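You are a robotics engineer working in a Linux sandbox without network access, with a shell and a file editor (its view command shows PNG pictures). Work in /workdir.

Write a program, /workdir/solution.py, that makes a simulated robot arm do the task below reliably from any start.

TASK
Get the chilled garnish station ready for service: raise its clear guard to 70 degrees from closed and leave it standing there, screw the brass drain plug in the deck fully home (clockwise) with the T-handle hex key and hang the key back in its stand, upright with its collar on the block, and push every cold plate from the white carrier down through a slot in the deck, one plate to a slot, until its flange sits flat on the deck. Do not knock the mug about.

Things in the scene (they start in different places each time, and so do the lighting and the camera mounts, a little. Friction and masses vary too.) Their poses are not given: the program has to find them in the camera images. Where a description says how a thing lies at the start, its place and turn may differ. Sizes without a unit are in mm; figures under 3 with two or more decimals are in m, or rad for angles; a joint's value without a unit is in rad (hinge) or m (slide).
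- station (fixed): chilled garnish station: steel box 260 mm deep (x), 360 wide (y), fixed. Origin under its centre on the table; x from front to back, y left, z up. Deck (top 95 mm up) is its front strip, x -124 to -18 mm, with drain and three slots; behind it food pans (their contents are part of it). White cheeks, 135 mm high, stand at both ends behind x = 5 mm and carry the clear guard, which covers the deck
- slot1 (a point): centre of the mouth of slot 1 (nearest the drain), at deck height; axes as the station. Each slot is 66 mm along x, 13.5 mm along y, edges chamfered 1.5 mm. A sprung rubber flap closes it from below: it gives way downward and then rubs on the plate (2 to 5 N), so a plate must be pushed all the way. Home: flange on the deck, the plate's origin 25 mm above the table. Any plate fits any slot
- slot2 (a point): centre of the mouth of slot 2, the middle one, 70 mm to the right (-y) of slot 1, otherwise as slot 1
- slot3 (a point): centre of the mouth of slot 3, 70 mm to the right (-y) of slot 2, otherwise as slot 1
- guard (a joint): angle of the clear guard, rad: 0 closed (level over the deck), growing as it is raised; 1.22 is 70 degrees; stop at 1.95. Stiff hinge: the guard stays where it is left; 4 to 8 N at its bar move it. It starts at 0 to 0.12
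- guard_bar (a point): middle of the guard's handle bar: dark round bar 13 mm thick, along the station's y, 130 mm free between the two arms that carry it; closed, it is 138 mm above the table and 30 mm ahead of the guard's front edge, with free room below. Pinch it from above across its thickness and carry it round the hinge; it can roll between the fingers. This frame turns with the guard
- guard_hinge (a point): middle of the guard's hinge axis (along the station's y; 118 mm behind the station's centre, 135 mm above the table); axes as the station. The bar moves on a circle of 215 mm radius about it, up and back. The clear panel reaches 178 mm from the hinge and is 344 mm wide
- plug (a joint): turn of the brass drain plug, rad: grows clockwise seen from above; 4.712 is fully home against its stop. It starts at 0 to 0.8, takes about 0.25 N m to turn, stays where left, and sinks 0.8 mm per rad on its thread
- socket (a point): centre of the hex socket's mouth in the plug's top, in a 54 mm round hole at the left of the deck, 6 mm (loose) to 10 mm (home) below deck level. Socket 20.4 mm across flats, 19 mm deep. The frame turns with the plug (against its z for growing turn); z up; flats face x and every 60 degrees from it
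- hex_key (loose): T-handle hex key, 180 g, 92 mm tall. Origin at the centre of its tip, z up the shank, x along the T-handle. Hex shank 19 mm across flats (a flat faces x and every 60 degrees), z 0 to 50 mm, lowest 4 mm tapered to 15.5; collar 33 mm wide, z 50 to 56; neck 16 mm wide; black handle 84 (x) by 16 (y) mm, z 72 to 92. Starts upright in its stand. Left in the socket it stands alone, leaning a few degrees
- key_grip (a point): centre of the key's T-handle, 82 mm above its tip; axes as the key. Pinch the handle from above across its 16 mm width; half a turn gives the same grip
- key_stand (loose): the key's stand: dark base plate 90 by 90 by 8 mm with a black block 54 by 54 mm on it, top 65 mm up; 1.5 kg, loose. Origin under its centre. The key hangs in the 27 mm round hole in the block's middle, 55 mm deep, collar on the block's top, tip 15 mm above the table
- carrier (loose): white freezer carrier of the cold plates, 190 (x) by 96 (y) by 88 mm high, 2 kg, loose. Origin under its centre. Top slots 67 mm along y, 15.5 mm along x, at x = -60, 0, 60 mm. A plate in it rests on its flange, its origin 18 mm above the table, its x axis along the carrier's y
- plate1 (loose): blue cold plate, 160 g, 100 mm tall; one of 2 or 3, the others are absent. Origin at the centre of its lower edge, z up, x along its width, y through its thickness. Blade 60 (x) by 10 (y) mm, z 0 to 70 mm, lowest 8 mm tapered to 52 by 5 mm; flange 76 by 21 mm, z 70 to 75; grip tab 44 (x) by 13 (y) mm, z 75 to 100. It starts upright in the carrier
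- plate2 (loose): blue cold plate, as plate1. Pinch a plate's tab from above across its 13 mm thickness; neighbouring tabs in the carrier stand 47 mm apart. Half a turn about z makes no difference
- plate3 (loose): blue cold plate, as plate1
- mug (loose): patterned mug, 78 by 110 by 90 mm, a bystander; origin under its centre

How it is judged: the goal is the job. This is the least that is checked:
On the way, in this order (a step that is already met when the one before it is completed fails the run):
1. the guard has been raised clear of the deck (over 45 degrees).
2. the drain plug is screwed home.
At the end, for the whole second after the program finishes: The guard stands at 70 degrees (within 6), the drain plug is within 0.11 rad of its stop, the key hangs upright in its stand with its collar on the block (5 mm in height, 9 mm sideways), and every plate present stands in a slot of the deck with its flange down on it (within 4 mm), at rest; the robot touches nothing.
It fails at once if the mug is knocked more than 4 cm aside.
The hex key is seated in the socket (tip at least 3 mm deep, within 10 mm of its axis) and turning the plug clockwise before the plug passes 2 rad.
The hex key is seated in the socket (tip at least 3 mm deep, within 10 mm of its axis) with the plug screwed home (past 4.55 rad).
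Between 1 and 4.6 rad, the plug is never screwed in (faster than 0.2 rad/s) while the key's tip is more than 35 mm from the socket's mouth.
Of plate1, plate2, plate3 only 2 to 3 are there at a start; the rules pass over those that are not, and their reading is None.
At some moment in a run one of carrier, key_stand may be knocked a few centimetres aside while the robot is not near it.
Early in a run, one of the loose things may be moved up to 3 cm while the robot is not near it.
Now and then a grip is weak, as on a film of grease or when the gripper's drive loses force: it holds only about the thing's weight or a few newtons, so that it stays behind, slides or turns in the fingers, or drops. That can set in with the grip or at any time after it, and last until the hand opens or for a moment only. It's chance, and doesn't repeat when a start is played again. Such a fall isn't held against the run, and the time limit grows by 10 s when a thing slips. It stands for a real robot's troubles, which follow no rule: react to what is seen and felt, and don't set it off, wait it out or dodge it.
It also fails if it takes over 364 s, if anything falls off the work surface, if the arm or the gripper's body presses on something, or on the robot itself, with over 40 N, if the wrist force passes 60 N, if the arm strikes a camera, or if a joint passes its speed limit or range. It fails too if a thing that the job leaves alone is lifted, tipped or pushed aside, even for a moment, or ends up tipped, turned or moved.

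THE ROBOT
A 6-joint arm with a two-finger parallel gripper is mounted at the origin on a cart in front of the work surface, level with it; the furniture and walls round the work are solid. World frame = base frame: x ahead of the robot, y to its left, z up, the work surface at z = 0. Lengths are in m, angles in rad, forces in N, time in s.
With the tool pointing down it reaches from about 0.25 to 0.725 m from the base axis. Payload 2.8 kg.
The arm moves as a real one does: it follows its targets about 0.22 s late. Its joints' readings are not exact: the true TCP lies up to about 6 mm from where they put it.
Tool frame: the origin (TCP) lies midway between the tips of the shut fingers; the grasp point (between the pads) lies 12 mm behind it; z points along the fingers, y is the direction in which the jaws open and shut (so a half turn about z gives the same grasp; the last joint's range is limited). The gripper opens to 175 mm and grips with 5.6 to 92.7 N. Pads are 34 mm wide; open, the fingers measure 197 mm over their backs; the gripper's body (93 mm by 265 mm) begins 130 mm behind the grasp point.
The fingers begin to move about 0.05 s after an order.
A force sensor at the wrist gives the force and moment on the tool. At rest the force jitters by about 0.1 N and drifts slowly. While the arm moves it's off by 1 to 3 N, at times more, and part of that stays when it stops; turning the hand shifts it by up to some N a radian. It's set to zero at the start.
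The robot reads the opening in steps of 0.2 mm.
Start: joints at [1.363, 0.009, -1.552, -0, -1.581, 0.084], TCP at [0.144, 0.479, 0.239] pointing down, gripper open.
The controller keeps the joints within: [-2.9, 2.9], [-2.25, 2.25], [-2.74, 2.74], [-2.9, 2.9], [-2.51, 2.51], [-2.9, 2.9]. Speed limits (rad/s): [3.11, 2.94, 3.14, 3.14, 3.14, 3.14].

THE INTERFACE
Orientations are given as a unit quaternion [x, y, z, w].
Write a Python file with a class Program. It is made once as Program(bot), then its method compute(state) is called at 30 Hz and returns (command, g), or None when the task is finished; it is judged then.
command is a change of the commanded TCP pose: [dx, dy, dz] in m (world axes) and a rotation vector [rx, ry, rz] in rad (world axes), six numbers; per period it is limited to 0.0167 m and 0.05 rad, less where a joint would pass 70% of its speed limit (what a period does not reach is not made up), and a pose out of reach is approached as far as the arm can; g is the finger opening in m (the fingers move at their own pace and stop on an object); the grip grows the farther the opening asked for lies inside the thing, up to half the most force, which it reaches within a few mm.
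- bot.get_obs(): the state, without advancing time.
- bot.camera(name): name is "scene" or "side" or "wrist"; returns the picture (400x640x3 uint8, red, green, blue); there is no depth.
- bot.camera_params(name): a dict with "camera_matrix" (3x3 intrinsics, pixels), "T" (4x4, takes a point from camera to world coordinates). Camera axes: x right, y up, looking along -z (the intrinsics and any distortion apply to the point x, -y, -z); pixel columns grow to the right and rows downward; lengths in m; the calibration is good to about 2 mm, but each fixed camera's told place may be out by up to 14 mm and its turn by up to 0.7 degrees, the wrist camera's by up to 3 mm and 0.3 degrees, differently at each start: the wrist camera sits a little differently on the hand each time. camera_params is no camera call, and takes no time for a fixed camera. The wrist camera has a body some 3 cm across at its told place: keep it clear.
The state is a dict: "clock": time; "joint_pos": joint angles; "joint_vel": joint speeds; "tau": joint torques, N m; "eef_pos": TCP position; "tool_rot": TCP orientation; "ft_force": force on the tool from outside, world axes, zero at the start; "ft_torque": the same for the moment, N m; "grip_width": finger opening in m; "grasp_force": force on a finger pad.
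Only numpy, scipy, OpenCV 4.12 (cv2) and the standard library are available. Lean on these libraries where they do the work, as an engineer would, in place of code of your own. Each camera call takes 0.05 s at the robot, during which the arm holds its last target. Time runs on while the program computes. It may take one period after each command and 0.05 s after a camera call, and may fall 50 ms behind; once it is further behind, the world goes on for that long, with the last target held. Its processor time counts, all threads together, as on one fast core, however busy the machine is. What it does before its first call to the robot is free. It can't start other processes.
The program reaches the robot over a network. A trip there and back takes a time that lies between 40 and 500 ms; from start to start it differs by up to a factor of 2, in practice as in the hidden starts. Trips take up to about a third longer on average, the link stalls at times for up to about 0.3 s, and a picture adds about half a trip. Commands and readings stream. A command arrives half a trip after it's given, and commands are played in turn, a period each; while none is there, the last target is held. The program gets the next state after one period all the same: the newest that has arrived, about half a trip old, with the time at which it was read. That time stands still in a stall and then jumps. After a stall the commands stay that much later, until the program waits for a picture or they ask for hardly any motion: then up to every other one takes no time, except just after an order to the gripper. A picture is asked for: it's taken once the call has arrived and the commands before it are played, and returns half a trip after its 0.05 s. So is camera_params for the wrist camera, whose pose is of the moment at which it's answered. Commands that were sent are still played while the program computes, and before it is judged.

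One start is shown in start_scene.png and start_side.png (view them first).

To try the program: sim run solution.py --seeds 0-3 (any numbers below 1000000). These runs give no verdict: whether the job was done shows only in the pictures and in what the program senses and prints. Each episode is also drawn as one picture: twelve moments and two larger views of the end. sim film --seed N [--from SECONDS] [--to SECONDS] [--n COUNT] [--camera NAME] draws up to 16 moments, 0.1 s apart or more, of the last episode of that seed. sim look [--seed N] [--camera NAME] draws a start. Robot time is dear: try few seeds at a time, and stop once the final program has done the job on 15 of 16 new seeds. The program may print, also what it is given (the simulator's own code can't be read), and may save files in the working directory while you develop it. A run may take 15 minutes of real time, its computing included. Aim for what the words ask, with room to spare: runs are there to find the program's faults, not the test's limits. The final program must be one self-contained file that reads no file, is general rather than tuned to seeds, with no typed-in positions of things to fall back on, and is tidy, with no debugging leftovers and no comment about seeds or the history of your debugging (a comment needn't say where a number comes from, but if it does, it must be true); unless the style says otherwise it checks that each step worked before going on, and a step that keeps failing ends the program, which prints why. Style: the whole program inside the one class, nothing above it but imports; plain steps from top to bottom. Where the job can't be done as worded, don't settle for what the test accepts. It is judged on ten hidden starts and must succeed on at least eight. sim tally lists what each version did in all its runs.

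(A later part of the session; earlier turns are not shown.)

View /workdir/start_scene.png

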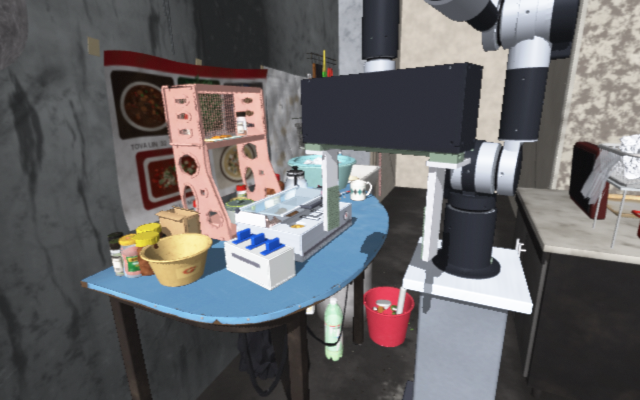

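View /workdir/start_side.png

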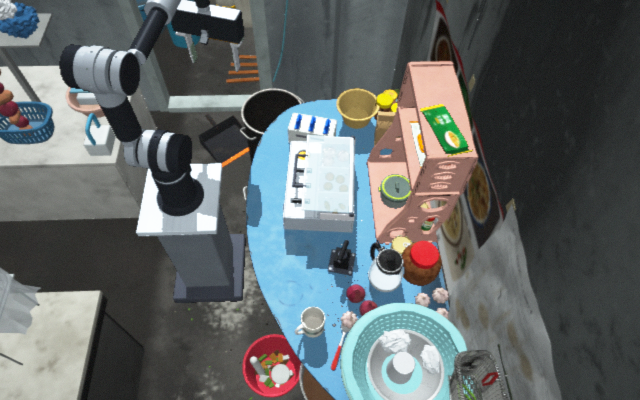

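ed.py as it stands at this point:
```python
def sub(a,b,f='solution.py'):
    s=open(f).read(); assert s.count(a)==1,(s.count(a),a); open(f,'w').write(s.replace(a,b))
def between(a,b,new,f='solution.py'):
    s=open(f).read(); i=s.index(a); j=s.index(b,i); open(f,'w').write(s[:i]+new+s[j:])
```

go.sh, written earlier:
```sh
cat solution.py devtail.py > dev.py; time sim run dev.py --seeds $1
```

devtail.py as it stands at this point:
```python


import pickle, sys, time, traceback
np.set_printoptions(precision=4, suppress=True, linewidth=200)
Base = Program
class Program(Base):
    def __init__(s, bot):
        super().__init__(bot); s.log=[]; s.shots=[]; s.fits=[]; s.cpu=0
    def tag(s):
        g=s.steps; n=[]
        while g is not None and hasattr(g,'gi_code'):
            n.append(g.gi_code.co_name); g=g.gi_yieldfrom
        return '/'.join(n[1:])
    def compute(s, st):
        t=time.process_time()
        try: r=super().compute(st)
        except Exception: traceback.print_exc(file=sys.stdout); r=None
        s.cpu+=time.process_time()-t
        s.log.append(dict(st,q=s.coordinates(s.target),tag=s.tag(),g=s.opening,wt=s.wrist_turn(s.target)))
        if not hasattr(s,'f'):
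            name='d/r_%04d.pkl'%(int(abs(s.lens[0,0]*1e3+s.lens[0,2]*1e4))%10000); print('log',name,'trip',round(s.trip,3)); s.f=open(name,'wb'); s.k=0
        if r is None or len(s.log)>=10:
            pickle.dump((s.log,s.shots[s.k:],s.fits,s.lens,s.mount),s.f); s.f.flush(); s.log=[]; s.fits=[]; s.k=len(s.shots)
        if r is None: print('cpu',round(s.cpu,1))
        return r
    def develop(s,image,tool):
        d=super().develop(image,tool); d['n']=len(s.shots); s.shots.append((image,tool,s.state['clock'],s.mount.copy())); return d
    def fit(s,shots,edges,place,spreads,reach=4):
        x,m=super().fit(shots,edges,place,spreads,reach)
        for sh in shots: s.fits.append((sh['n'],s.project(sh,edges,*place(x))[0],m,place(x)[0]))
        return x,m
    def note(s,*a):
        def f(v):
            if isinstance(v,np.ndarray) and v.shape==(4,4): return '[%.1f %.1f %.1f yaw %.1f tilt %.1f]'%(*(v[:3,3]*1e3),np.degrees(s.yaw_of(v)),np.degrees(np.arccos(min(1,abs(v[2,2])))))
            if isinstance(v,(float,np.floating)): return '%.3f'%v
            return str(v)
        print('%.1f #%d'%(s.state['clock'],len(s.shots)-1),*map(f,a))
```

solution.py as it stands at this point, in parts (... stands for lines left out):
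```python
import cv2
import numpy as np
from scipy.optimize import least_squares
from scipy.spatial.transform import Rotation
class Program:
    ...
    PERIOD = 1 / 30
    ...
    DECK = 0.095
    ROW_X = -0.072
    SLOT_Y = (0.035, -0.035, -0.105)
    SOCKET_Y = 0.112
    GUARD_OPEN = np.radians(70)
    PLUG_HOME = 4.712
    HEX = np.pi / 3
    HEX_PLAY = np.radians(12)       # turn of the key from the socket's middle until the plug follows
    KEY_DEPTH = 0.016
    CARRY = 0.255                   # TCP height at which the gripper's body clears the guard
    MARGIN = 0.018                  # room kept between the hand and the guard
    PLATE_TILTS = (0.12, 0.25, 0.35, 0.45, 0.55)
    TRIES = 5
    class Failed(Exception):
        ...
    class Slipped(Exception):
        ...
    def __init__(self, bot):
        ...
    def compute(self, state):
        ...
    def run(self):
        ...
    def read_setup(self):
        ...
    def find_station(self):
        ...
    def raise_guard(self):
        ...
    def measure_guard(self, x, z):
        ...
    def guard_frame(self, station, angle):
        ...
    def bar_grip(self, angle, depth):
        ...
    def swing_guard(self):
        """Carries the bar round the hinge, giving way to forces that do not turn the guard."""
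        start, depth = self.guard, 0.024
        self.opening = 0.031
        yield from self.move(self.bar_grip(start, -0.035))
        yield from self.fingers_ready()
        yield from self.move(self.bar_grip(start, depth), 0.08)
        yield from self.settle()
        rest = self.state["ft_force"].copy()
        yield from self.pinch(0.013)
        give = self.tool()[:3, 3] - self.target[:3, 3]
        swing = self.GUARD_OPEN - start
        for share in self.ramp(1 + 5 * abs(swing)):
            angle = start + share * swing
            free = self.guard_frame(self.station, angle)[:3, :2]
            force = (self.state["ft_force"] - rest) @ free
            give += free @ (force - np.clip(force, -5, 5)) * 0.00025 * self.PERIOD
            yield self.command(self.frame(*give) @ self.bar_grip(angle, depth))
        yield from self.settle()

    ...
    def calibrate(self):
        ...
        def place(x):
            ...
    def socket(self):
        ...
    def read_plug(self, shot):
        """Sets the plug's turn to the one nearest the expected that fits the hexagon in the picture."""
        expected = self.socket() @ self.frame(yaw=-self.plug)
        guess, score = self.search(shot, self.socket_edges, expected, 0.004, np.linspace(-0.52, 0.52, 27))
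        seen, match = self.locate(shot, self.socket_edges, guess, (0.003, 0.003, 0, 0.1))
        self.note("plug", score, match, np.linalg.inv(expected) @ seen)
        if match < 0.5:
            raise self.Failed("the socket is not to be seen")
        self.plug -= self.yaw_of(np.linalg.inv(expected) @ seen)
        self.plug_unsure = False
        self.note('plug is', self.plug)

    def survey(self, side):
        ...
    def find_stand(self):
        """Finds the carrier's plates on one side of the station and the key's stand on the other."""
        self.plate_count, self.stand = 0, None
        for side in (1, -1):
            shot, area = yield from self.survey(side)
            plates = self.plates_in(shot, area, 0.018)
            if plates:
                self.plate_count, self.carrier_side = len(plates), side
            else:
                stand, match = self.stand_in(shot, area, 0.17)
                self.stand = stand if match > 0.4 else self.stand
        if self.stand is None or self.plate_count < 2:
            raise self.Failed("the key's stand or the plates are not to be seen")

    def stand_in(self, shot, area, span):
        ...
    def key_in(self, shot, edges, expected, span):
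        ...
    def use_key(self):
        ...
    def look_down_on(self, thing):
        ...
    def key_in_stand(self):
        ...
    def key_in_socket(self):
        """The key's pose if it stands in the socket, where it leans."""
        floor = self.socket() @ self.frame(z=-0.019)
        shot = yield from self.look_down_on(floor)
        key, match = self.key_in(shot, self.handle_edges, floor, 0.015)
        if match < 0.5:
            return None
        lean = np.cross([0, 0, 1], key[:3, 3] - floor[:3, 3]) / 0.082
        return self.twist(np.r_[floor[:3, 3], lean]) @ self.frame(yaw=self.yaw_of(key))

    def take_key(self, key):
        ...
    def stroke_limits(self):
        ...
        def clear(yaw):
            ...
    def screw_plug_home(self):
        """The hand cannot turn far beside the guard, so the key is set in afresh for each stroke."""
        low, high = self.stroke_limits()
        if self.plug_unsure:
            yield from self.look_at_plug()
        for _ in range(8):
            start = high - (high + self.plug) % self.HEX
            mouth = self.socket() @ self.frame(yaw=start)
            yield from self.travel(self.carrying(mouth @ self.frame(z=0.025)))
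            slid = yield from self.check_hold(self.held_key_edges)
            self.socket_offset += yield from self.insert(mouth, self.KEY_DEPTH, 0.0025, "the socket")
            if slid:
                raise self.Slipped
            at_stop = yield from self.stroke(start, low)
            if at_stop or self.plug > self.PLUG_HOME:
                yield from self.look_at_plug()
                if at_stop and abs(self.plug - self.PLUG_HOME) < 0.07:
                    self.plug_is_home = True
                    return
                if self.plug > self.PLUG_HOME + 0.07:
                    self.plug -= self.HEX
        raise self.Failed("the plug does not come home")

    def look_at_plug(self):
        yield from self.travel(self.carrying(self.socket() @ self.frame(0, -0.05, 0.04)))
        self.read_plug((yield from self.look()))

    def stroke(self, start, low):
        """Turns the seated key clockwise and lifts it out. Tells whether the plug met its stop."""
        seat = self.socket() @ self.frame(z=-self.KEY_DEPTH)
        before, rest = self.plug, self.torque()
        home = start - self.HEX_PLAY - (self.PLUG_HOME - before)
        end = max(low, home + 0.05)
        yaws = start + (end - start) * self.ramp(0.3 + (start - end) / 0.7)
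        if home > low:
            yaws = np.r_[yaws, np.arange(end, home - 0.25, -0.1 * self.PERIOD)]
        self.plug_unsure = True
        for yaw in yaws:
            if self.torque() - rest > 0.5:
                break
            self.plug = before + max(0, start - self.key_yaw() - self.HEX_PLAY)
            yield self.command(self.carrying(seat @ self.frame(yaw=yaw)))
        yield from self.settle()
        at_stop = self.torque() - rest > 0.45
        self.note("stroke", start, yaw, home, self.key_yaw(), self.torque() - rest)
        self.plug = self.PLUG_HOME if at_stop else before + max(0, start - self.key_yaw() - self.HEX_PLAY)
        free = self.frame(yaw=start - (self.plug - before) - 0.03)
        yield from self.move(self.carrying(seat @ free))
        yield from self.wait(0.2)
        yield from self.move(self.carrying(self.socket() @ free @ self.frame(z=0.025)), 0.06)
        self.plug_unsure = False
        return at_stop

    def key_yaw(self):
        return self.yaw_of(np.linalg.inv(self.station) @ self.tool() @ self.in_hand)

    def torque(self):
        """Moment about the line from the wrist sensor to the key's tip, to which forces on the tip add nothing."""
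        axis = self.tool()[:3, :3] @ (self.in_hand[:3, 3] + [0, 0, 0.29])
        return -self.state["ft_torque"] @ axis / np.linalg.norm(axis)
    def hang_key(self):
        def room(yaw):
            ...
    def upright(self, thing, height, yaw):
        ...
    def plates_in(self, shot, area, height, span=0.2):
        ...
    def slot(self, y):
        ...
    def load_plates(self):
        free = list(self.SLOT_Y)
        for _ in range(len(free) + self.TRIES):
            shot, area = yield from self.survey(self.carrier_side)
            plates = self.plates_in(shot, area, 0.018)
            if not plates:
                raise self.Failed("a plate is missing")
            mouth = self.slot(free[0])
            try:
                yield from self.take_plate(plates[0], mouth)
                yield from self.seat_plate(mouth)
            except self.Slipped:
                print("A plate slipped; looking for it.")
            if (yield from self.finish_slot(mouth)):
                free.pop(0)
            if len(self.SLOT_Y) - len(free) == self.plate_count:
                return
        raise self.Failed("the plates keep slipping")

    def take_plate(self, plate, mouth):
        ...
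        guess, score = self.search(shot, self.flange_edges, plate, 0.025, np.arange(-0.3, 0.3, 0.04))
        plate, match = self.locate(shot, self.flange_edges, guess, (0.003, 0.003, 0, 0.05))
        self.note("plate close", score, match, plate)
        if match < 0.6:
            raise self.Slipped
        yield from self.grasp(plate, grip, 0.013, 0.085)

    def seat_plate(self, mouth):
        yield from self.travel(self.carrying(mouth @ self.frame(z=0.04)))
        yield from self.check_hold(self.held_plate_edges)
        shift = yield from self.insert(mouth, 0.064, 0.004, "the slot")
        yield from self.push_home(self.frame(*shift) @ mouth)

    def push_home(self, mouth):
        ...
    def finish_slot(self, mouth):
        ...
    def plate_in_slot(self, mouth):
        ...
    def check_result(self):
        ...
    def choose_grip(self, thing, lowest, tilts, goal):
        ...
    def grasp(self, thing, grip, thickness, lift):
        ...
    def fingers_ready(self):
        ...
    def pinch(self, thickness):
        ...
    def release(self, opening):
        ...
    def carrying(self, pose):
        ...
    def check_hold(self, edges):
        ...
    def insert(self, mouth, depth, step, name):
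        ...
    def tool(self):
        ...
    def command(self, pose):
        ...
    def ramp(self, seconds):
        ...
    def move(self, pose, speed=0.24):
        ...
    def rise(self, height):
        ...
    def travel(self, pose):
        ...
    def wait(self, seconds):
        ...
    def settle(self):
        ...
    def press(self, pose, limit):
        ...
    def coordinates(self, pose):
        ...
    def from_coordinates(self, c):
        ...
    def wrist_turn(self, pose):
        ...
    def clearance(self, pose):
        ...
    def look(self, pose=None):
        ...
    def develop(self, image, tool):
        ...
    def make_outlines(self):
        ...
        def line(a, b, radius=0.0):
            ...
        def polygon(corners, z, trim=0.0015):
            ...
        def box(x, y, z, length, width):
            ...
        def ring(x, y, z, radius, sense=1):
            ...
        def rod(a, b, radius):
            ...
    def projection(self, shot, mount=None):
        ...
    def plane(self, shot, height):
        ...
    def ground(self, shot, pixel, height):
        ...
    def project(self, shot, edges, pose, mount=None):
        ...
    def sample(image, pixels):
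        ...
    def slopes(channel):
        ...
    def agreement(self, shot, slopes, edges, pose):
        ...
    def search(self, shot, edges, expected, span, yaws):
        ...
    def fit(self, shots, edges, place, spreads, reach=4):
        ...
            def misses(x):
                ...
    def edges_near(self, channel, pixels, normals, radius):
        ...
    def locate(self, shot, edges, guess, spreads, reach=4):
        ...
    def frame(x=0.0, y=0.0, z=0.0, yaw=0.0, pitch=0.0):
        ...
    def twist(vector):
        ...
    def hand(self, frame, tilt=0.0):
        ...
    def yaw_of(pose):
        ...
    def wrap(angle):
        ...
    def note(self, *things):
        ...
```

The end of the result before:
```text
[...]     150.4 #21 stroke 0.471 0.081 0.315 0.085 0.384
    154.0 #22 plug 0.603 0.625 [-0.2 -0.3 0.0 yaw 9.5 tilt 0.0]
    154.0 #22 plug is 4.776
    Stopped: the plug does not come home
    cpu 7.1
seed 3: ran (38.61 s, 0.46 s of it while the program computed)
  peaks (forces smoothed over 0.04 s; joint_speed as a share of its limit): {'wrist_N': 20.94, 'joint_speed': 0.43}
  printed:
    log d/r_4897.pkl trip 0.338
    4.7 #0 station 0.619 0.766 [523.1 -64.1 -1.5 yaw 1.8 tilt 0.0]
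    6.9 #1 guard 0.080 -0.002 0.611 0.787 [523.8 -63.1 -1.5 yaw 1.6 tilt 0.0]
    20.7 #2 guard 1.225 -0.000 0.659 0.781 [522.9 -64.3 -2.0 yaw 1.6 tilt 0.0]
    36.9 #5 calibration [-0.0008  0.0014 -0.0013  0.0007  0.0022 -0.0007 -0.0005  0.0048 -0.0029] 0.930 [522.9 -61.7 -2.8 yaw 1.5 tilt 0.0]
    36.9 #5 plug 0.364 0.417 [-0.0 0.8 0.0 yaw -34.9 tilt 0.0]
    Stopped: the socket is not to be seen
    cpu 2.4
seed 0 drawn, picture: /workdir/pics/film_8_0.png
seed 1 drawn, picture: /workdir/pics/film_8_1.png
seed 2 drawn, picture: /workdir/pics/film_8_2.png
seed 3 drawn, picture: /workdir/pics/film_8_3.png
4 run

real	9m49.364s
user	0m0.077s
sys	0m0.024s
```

```bash
cd /workdir; python3 - <<'E'
from ed import *
sub("abs(s.lens[0,0]*1e3+s.lens[0,2]*1e4)","abs(s.mount[0,3]*1e6+s.mount[1,3]*3e6)",'devtail.py')
between("            at_stop = yield from self.stroke","        raise self.Failed(\"the plug does not come home",'''            if (yield from self.stroke(start, low)):
                yield from self.look_at_plug()
                if -0.04 < self.plug - self.PLUG_HOME < 0.085:
                    self.plug_is_home = True
                    return
                if self.plug > self.PLUG_HOME:      # it met no stop, so it is one flat short
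                    self.plug -= self.HEX
''')
between("    def stroke(self","    def key_yaw",'''    def stroke(self, start, low):
        """Turns the seated key clockwise and lifts it out. Tells whether it was turned up to the stop.

        The last stroke creeps on until the torque rises; much more would make the key jump the flats.
        """
        seat = self.socket() @ self.frame(z=-self.KEY_DEPTH)
        before, rest = self.plug, self.torque()
        home = start - self.HEX_PLAY - (self.PLUG_HOME - before)
        end = max(low, home + 0.03)
        self.plug_unsure = True
        for share in self.ramp(0.3 + (start - end) / 0.7):
            self.plug = before + max(0, start - self.key_yaw() - self.HEX_PLAY)
            yield self.command(self.carrying(seat @ self.frame(yaw=start + share * (end - start))))
        yield from self.settle()
        running = self.torque() - rest
        while home > low and end > home - 0.18 and self.torque() - rest < max(0.36, running + 0.1):
            end -= 0.07 * self.PERIOD
            yield self.command(self.carrying(seat @ self.frame(yaw=end)))
        self.note("stroke", start, end, home, self.key_yaw(), running, self.torque() - rest)
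        self.plug = min(self.PLUG_HOME, before + start - end - self.HEX_PLAY)
        free = self.frame(yaw=start - (self.plug - before) - 0.04)
        yield from self.move(self.carrying(seat @ free))
        yield from self.wait(0.2)
        yield from self.move(self.carrying(self.socket() @ free @ self.frame(z=0.025)), 0.06)
        self.plug_unsure = False
        return home > low

''')
sub("self.frame(0, -0.05, 0.04)","self.frame(0, -0.065, 0.04)")
sub("""        yield from self.settle()
        rest = self.state["ft_force"][2]
        start, way""","""        yield from self.wait(0.25)
        rest = self.state["ft_force"][2]
        start, way""")
between("        free = list(self.SLOT_Y)","    def seat_plate",'''        free = list(self.SLOT_Y)[:len(self.plates)]
        for _ in range(len(free) + self.TRIES):
            if not self.plates:
                shot, area = yield from self.survey(self.carrier_side)
                self.plates = self.plates_in(shot, area, 0.018)
            if not self.plates:
                raise self.Failed("a plate is missing")
            mouth = self.slot(free[0])
            try:
                if not (yield from self.take_plate(self.plates.pop(0), mouth)):
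                    self.plates = []
                    continue
                yield from self.seat_plate(mouth)
            except self.Slipped:
                print("A plate slipped; looking for it.")
                self.plates = []
            if (yield from self.finish_slot(mouth)):
                free.pop(0)
            if not free:
                return
        raise self.Failed("the plates keep slipping")

    def take_plate(self, plate, mouth):
        """Lifts a plate out of the carrier. Returns False if it is no longer where it was seen."""
        plate, grip = self.choose_grip(plate, 0.078, self.PLATE_TILTS, mouth @ self.frame(z=-0.07))
        self.opening = 0.09
        yield from self.travel(self.frame(z=0.06) @ plate @ grip)
        shot = yield from self.look()
        guess, score = self.search(shot, self.flange_edges, plate, 0.008, np.arange(-0.2, 0.2, 0.04))
        plate, match = self.locate(shot, self.flange_edges, guess, (0.003, 0.003, 0, 0.05))
        self.note("plate close", score, match, plate)
        if match < 0.65:
            return False
        yield from self.grasp(plate, grip, 0.013, 0.085)
        return True

''')
sub("self.plate_count, self.stand = 0, None","self.plates, self.stand = [], None")
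sub("self.plate_count, self.carrier_side = len(plates), side","self.plates, self.carrier_side = plates, side")
sub("self.plate_count < 2","len(self.plates) < 2")
sub("        if match < 0.5:\n            raise self.Failed(\"the socket is not","        if match < 0.3:\n            raise self.Failed(\"the socket is not")
E
bash go.sh 1-4
```

```text
seed 1: ran (175.62 s, 1.32 s of it while the program computed)
  peaks (forces smoothed over 0.04 s; joint_speed as a share of its limit): {'wrist_N': 25.55, 'joint_speed': 0.6}
  printed:
    log d/r_9594.pkl trip 0.279
    4.5 #0 station 0.668 0.786 [513.0 -106.1 -0.2 yaw 8.3 tilt 0.0]
    6.9 #1 guard 0.115 0.002 0.600 0.713 [513.8 -105.5 -2.4 yaw 8.2 tilt 0.0]
    20.2 #2 guard 1.225 -0.002 0.661 0.781 [513.4 -107.0 -3.0 yaw 8.0 tilt 0.0]
    35.5 #5 calibration [ 0.0014  0.0028 -0.0028  0.0026  0.0037  0.0006 -0.0018  0.005  -0.0009] 0.948 [514.8 -102.6 -2.8 yaw 8.0 tilt 0.0]
    35.5 #5 plug 0.844 0.958 [-0.2 0.0 0.0 yaw -3.4 tilt 0.0]
    35.5 #5 plug is 0.459
    38.9 #6 plate 0.507 0.656 [629.0 203.6 15.2 yaw 70.4 tilt 0.0]
    38.9 #6 plate 0.773 0.767 [573.9 223.1 15.2 yaw 70.2 tilt 0.0]
    43.2 #7 stand 0.745 0.794 [504.8 -405.3 -2.8 yaw 31.7 tilt 0.0]
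    45.4 #8 stand 0.655 0.846 [505.4 -405.5 -2.8 yaw 32.0 tilt 0.0]
    45.4 #8 key 0.702 0.820 [504.8 -403.6 12.2 yaw 7.4 tilt 0.0]
    45.4 #8 grip 0.102 [504.8 -403.6 12.2 yaw 7.4 tilt 0.0] [3.7 0.0 68.8 yaw 0.0 tilt 20.1]
    47.5 #9 key 0.782 0.828 [504.8 -403.9 12.2 yaw 7.5 tilt 0.0]
    51.2 #9 limits -0.800 0.810
    55.7 #10 hold 1.000 [0.2 -0.2 -1.8 yaw -0.0 tilt 0.0]
    59.9 #10 inserted [0.     0.0002 0.    ] [-0.6922 -1.2752 -1.9443]
    63.0 #10 stroke 0.588 -0.800 -3.874 -0.799 0.195 0.195
    67.0 #11 hold 1.000 [0.2 -0.2 -1.7 yaw -0.1 tilt 0.0]
    71.0 #11 inserted [-0. -0.  0.] [-1.2531 -1.7279 -1.8426]
    73.9 #11 stroke 0.457 -0.800 -2.827 -0.799 0.179 0.179
    77.9 #12 hold 1.000 [0.2 -0.2 -1.7 yaw -0.1 tilt 0.0]
    81.9 #12 inserted [-0. -0.  0.] [-1.8215 -1.0982 -1.8765]
    84.9 #12 stroke 0.457 -0.800 -1.780 -0.799 0.183 0.183
    88.9 #13 hold 1.000 [0.2 -0.2 -1.7 yaw -0.0 tilt 0.0]
    92.9 #13 inserted [-0. -0.  0.] [-1.2953 -1.296  -2.054 ]
    97.9 #13 stroke 0.457 -0.854 -0.733 -0.817 0.180 0.375
    102.3 #14 plug 0.893 1.000 [-0.4 0.6 0.0 yaw -0.0 tilt 0.0]
    102.3 #14 plug is 4.712
    105.5 #15 stand 0.741 0.816 [504.2 -403.0 -2.8 yaw 31.7 tilt 0.0]
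    107.7 #16 hold 1.000 [0.2 -0.5 -1.5 yaw -0.0 tilt 0.0]
    112.3 #16 inserted [0.0001 0.0002 0.    ] [-2.7091 -0.3845 -1.987 ]
    115.1 #16 hung [1.5 -1.2 -49.7 yaw -0.0 tilt 0.3]
    119.2 #17 stand 0.656 0.849 [504.7 -403.9 -2.8 yaw 31.7 tilt 0.0]
    119.2 #17 key 0.693 0.836 [505.4 -403.8 12.2 yaw 8.1 tilt 0.0]
    119.2 #17 grip 0.037 [629.0 203.6 15.2 yaw 70.4 tilt 0.0] [1.2 0.0 80.0 yaw 0.0 tilt 6.9]
    125.3 #18 plate close 0.810 1.000 [630.9 202.9 15.2 yaw 70.3 tilt 0.0]
    133.7 #19 hold 0.906 [-0.2 -0.4 -2.7 yaw 0.0 tilt 0.0]
    138.9 #19 inserted [-0. -0.  0.] [-2.3504 -2.5596 -0.4105]
    141.6 #19 seated True [1.1 -0.3 -68.7 yaw -0.0 tilt 0.2]
    144.9 #20 in slot 0.828 1.000 [0.0 -1.7 -73.7 yaw -0.1 tilt 0.0]
    144.9 #20 grip 0.037 [573.9 223.1 15.2 yaw 70.2 tilt 0.0] [1.2 0.0 80.0 yaw 0.0 tilt 6.9]
    149.6 #21 plate close 0.803 1.000 [575.2 223.0 15.2 yaw 70.2 tilt 0.0]
    157.9 #22 hold 0.906 [-0.2 -0.4 -2.6 yaw 0.0 tilt 0.0]
    163.3 #22 inserted [-0.     -0.0001  0.    ] [-2.1679 -2.0265 -0.1102]
    166.2 #22 seated True [1.0 -0.4 -69.0 yaw -0.0 tilt 0.2]
    169.7 #23 in slot 0.828 1.000 [0.0 -1.4 -73.1 yaw -0.1 tilt 0.0]
    174.1 #24 guard 1.225 0.001 0.652 0.787 [513.3 -104.5 -2.1 yaw 7.9 tilt 0.0]
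    The station is ready.
    cpu 6.6
seed 2: ran (190.3 s, 1.57 s of it while the program computed)
  peaks (forces smoothed over 0.04 s; joint_speed as a share of its limit): {'wrist_N': 25.05, 'joint_speed': 0.53}
  printed:
    log d/r_9632.pkl trip 0.192
    4.1 #0 station 0.732 0.823 [553.5 -71.7 -1.7 yaw -6.7 tilt 0.0]
    6.1 #1 guard 0.050 -0.001 0.522 0.775 [553.1 -71.6 -3.2 yaw -6.8 tilt 0.0]
    18.9 #2 guard 1.210 0.002 0.607 0.775 [552.9 -72.3 -2.9 yaw -6.9 tilt 0.0]
    33.0 #5 calibration [-0.0024  0.0033 -0.0029 -0.0024  0.0031  0.0007  0.0016 -0.0009 -0.0036] 0.946 [551.2 -68.0 -2.9 yaw -7.0 tilt 0.0]
    33.0 #5 plug 0.886 1.000 [0.6 -0.6 0.0 yaw -6.9 tilt 0.0]
    33.0 #5 plug is 0.520
    36.1 #6 plate 0.834 1.000 [485.9 257.8 15.1 yaw 111.7 tilt 0.0]
    36.1 #6 plate 0.858 0.789 [430.7 234.8 15.1 yaw 111.8 tilt 0.0]
    36.1 #6 plate 0.578 0.611 [375.0 213.1 15.1 yaw 111.6 tilt 0.0]
    40.1 #7 stand 0.789 0.875 [484.0 -373.8 -2.9 yaw 60.1 tilt 0.0]
    41.9 #8 stand 0.756 0.831 [484.0 -373.5 -2.9 yaw 60.0 tilt 0.0]
    41.9 #8 key 0.818 0.869 [484.3 -373.3 12.1 yaw 5.6 tilt 0.0]
    41.9 #8 grip 0.102 [484.3 -373.3 12.1 yaw 5.6 tilt 0.0] [3.7 0.0 68.8 yaw 0.0 tilt 20.1]
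    44.0 #9 key 0.831 0.844 [484.3 -372.6 12.1 yaw 5.7 tilt 0.0]
    47.4 #9 limits -0.800 0.780
    51.7 #10 hold 1.000 [0.4 0.3 -2.0 yaw -0.0 tilt 0.0]
    55.4 #10 inserted [0.     0.0001 0.    ] [-0.7419 -0.3304 -1.7083]
    58.3 #10 stroke 0.527 -0.800 -3.874 -0.797 0.227 0.227
    62.0 #11 hold 1.000 [0.4 0.3 -1.9 yaw -0.0 tilt 0.0]
    65.6 #11 inserted [-0.0001  0.0001  0.    ] [-0.8773 -0.6162 -1.9641]
    68.3 #11 stroke 0.457 -0.800 -2.827 -0.799 0.253 0.253
    72.0 #12 hold 1.000 [0.4 0.3 -1.9 yaw -0.0 tilt 0.0]
    75.6 #12 inserted [-0.      0.0001  0.    ] [-0.9911 -0.4732 -1.5963]
    78.4 #12 stroke 0.457 -0.800 -1.780 -0.799 0.251 0.251
    82.1 #13 hold 1.000 [0.4 0.3 -1.9 yaw -0.0 tilt 0.0]
    85.8 #13 inserted [-0. -0.  0.] [-0.5094 -0.2519 -1.67  ]
    90.0 #13 stroke 0.457 -0.817 -0.733 -0.787 0.227 0.370
    94.1 #14 plug 0.905 1.000 [-0.8 -0.3 0.0 yaw -0.1 tilt 0.0]
    94.1 #14 plug is 4.713
    97.3 #15 stand 0.328 0.574 [457.3 -339.5 -2.9 yaw 60.1 tilt 0.0]
    99.2 #16 hold 1.000 [0.3 0.3 -1.9 yaw 0.0 tilt 0.0]
    103.4 #16 inserted [0.0001 0.0001 0.    ] [-0.9737 -0.2131 -1.8997]
    105.7 #16 hung [1.8 -0.8 -49.5 yaw -0.0 tilt 0.3]
    109.4 #17 stand 0.651 0.776 [457.1 -340.6 -2.9 yaw 60.0 tilt 0.0]
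    109.4 #17 key 0.824 0.918 [458.9 -340.8 12.1 yaw -7.3 tilt 0.0]
    109.4 #17 grip 0.035 [485.9 257.8 15.1 yaw 111.7 tilt 0.0] [1.2 0.0 80.0 yaw 0.0 tilt 6.9]
    115.2 #18 plate close 0.822 1.000 [485.1 258.2 15.1 yaw 111.8 tilt 0.0]
    123.2 #19 hold 0.719 [-0.9 0.5 -8.2 yaw 0.0 tilt 0.0]
    128.0 #19 inserted [ 0.     -0.0001  0.    ] [-1.2886 -2.7037 -0.596 ]
    132.2 #19 seated True [0.3 -0.0 -77.5 yaw -0.0 tilt 0.1]
    135.1 #20 in slot 0.835 1.000 [-0.4 -1.8 -74.9 yaw -0.1 tilt 0.0]
    135.1 #20 grip 0.035 [430.7 234.8 15.1 yaw 111.8 tilt 0.0] [1.2 0.0 80.0 yaw 0.0 tilt 6.9]
    140.0 #21 plate close 0.824 1.000 [430.3 234.9 15.1 yaw 111.7 tilt 0.0]
    148.0 #22 hold 0.719 [-0.9 0.6 -8.1 yaw 0.0 tilt 0.0]
    153.0 #22 inserted [-0.     -0.0003  0.    ] [-1.4112 -2.6094 -0.7269]
    157.3 #22 seated True [0.4 0.1 -77.7 yaw 0.0 tilt 0.1]
    160.2 #23 in slot 0.836 1.000 [-0.3 -1.0 -74.9 yaw -0.1 tilt 0.0]
    160.2 #23 grip 0.044 [375.0 213.1 15.1 yaw 111.6 tilt 0.0] [1.2 0.0 80.0 yaw 0.0 tilt 6.9]
    165.1 #24 plate close 0.835 1.000 [374.6 212.4 15.1 yaw 111.8 tilt 0.0]
    173.1 #25 hold 0.719 [-0.8 0.6 -8.1 yaw 0.0 tilt 0.0]
    177.8 #25 inserted [-0.     -0.0001  0.    ] [-1.4093 -2.3848 -0.6397]
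    181.7 #25 seated False [0.2 0.0 -78.0 yaw -0.0 tilt 0.0]
    184.7 #26 in slot 0.832 1.000 [-0.4 -1.2 -74.9 yaw -0.2 tilt 0.0]
    188.9 #27 guard 1.200 0.002 0.633 0.794 [552.3 -68.7 2.1 yaw -7.1 tilt 0.0]
    The station is ready.
    cpu 7.6
seed 3: stopped at 49.10 s: the force at the wrist passed 60 N (49.1 s, 1.05 s of it while the program computed)
  peaks (forces smoothed over 0.04 s; joint_speed as a share of its limit): {'wrist_N': 64.25, 'joint_speed': 0.43}
  printed:
    log d/r_9606.pkl trip 0.338
    4.7 #0 station 0.619 0.766 [523.1 -64.1 -1.5 yaw 1.8 tilt 0.0]
    6.9 #1 guard 0.080 -0.002 0.611 0.787 [523.8 -63.1 -1.5 yaw 1.6 tilt 0.0]
    20.7 #2 guard 1.225 -0.000 0.659 0.781 [522.9 -64.3 -2.0 yaw 1.6 tilt 0.0]
    36.1 #5 calibration [-0.0008  0.0015 -0.001   0.0007  0.002  -0.0007 -0.0001  0.0048 -0.0029] 0.939 [522.9 -61.7 -2.8 yaw 1.5 tilt 0.0]
    36.1 #5 plug 0.364 0.458 [-0.0 0.9 0.0 yaw -34.8 tilt 0.0]
    36.1 #5 plug is 1.007
    39.7 #6 plate 0.825 0.756 [528.5 371.0 15.2 yaw 154.5 tilt 0.0]
    39.7 #6 plate 0.839 1.000 [502.5 316.7 15.2 yaw 154.6 tilt 0.0]
    39.7 #6 plate 0.796 1.000 [476.0 262.6 15.2 yaw 154.7 tilt 0.0]
    43.8 #7 stand 0.511 0.478 [531.5 -272.9 -2.8 yaw 75.5 tilt 0.0]
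    46.1 #8 stand 0.507 0.585 [532.1 -273.0 -2.8 yaw 165.2 tilt 0.0]
    46.1 #8 key 0.692 0.664 [531.8 -273.5 12.2 yaw -174.8 tilt 0.0]
    46.1 #8 grip 0.048 [531.8 -273.5 12.2 yaw 5.2 tilt 0.0] [3.7 0.0 68.8 yaw 0.0 tilt 20.1]
    48.2 #9 key 0.717 0.779 [532.0 -273.6 12.2 yaw 5.4 tilt 0.0]
seed 4: ran (41.31 s, 0.62 s of it while the program computed)
  peaks (forces smoothed over 0.04 s; joint_speed as a share of its limit): {'wrist_N': 21.82, 'joint_speed': 0.43}
  printed:
    log d/r_9595.pkl trip 0.208
    4.3 #0 station 0.778 0.815 [606.2 -39.1 -6.2 yaw -6.8 tilt 0.0]
    6.2 #1 guard 0.115 0.003 0.643 0.769 [606.4 -38.3 -5.0 yaw -6.6 tilt 0.0]
    19.0 #2 guard 1.215 -0.001 0.709 0.775 [606.0 -40.0 -5.9 yaw -6.9 tilt 0.0]
    32.6 #5 calibration [-0.0005  0.0002 -0.0089  0.0015  0.0012  0.0026 -0.0017  0.008  -0.0055] 0.943 [605.9 -38.1 -3.2 yaw -7.1 tilt 0.0]
    32.6 #5 plug 0.880 1.000 [0.1 0.0 0.0 yaw 11.3 tilt 0.0]
    32.6 #5 plug is 0.202
    35.9 #6 plate 0.764 1.000 [524.3 282.9 14.8 yaw 123.7 tilt 0.0]
    39.8 #7 stand 0.765 0.662 [627.1 -325.8 -3.2 yaw 6.1 tilt 0.0]
    Stopped: the key's stand or the plates are not to be seen
    cpu 2.5
seed 1 drawn, picture: /workdir/pics/film_12_1.png
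seed 2 drawn, picture: /workdir/pics/film_12_2.png
seed 3 drawn, picture: /workdir/pics/film_12_3.png
seed 4 drawn, picture: /workdir/pics/film_12_4.png
4 run

real	6m20.530s
user	0m0.070s
sys	0m0.012s
```

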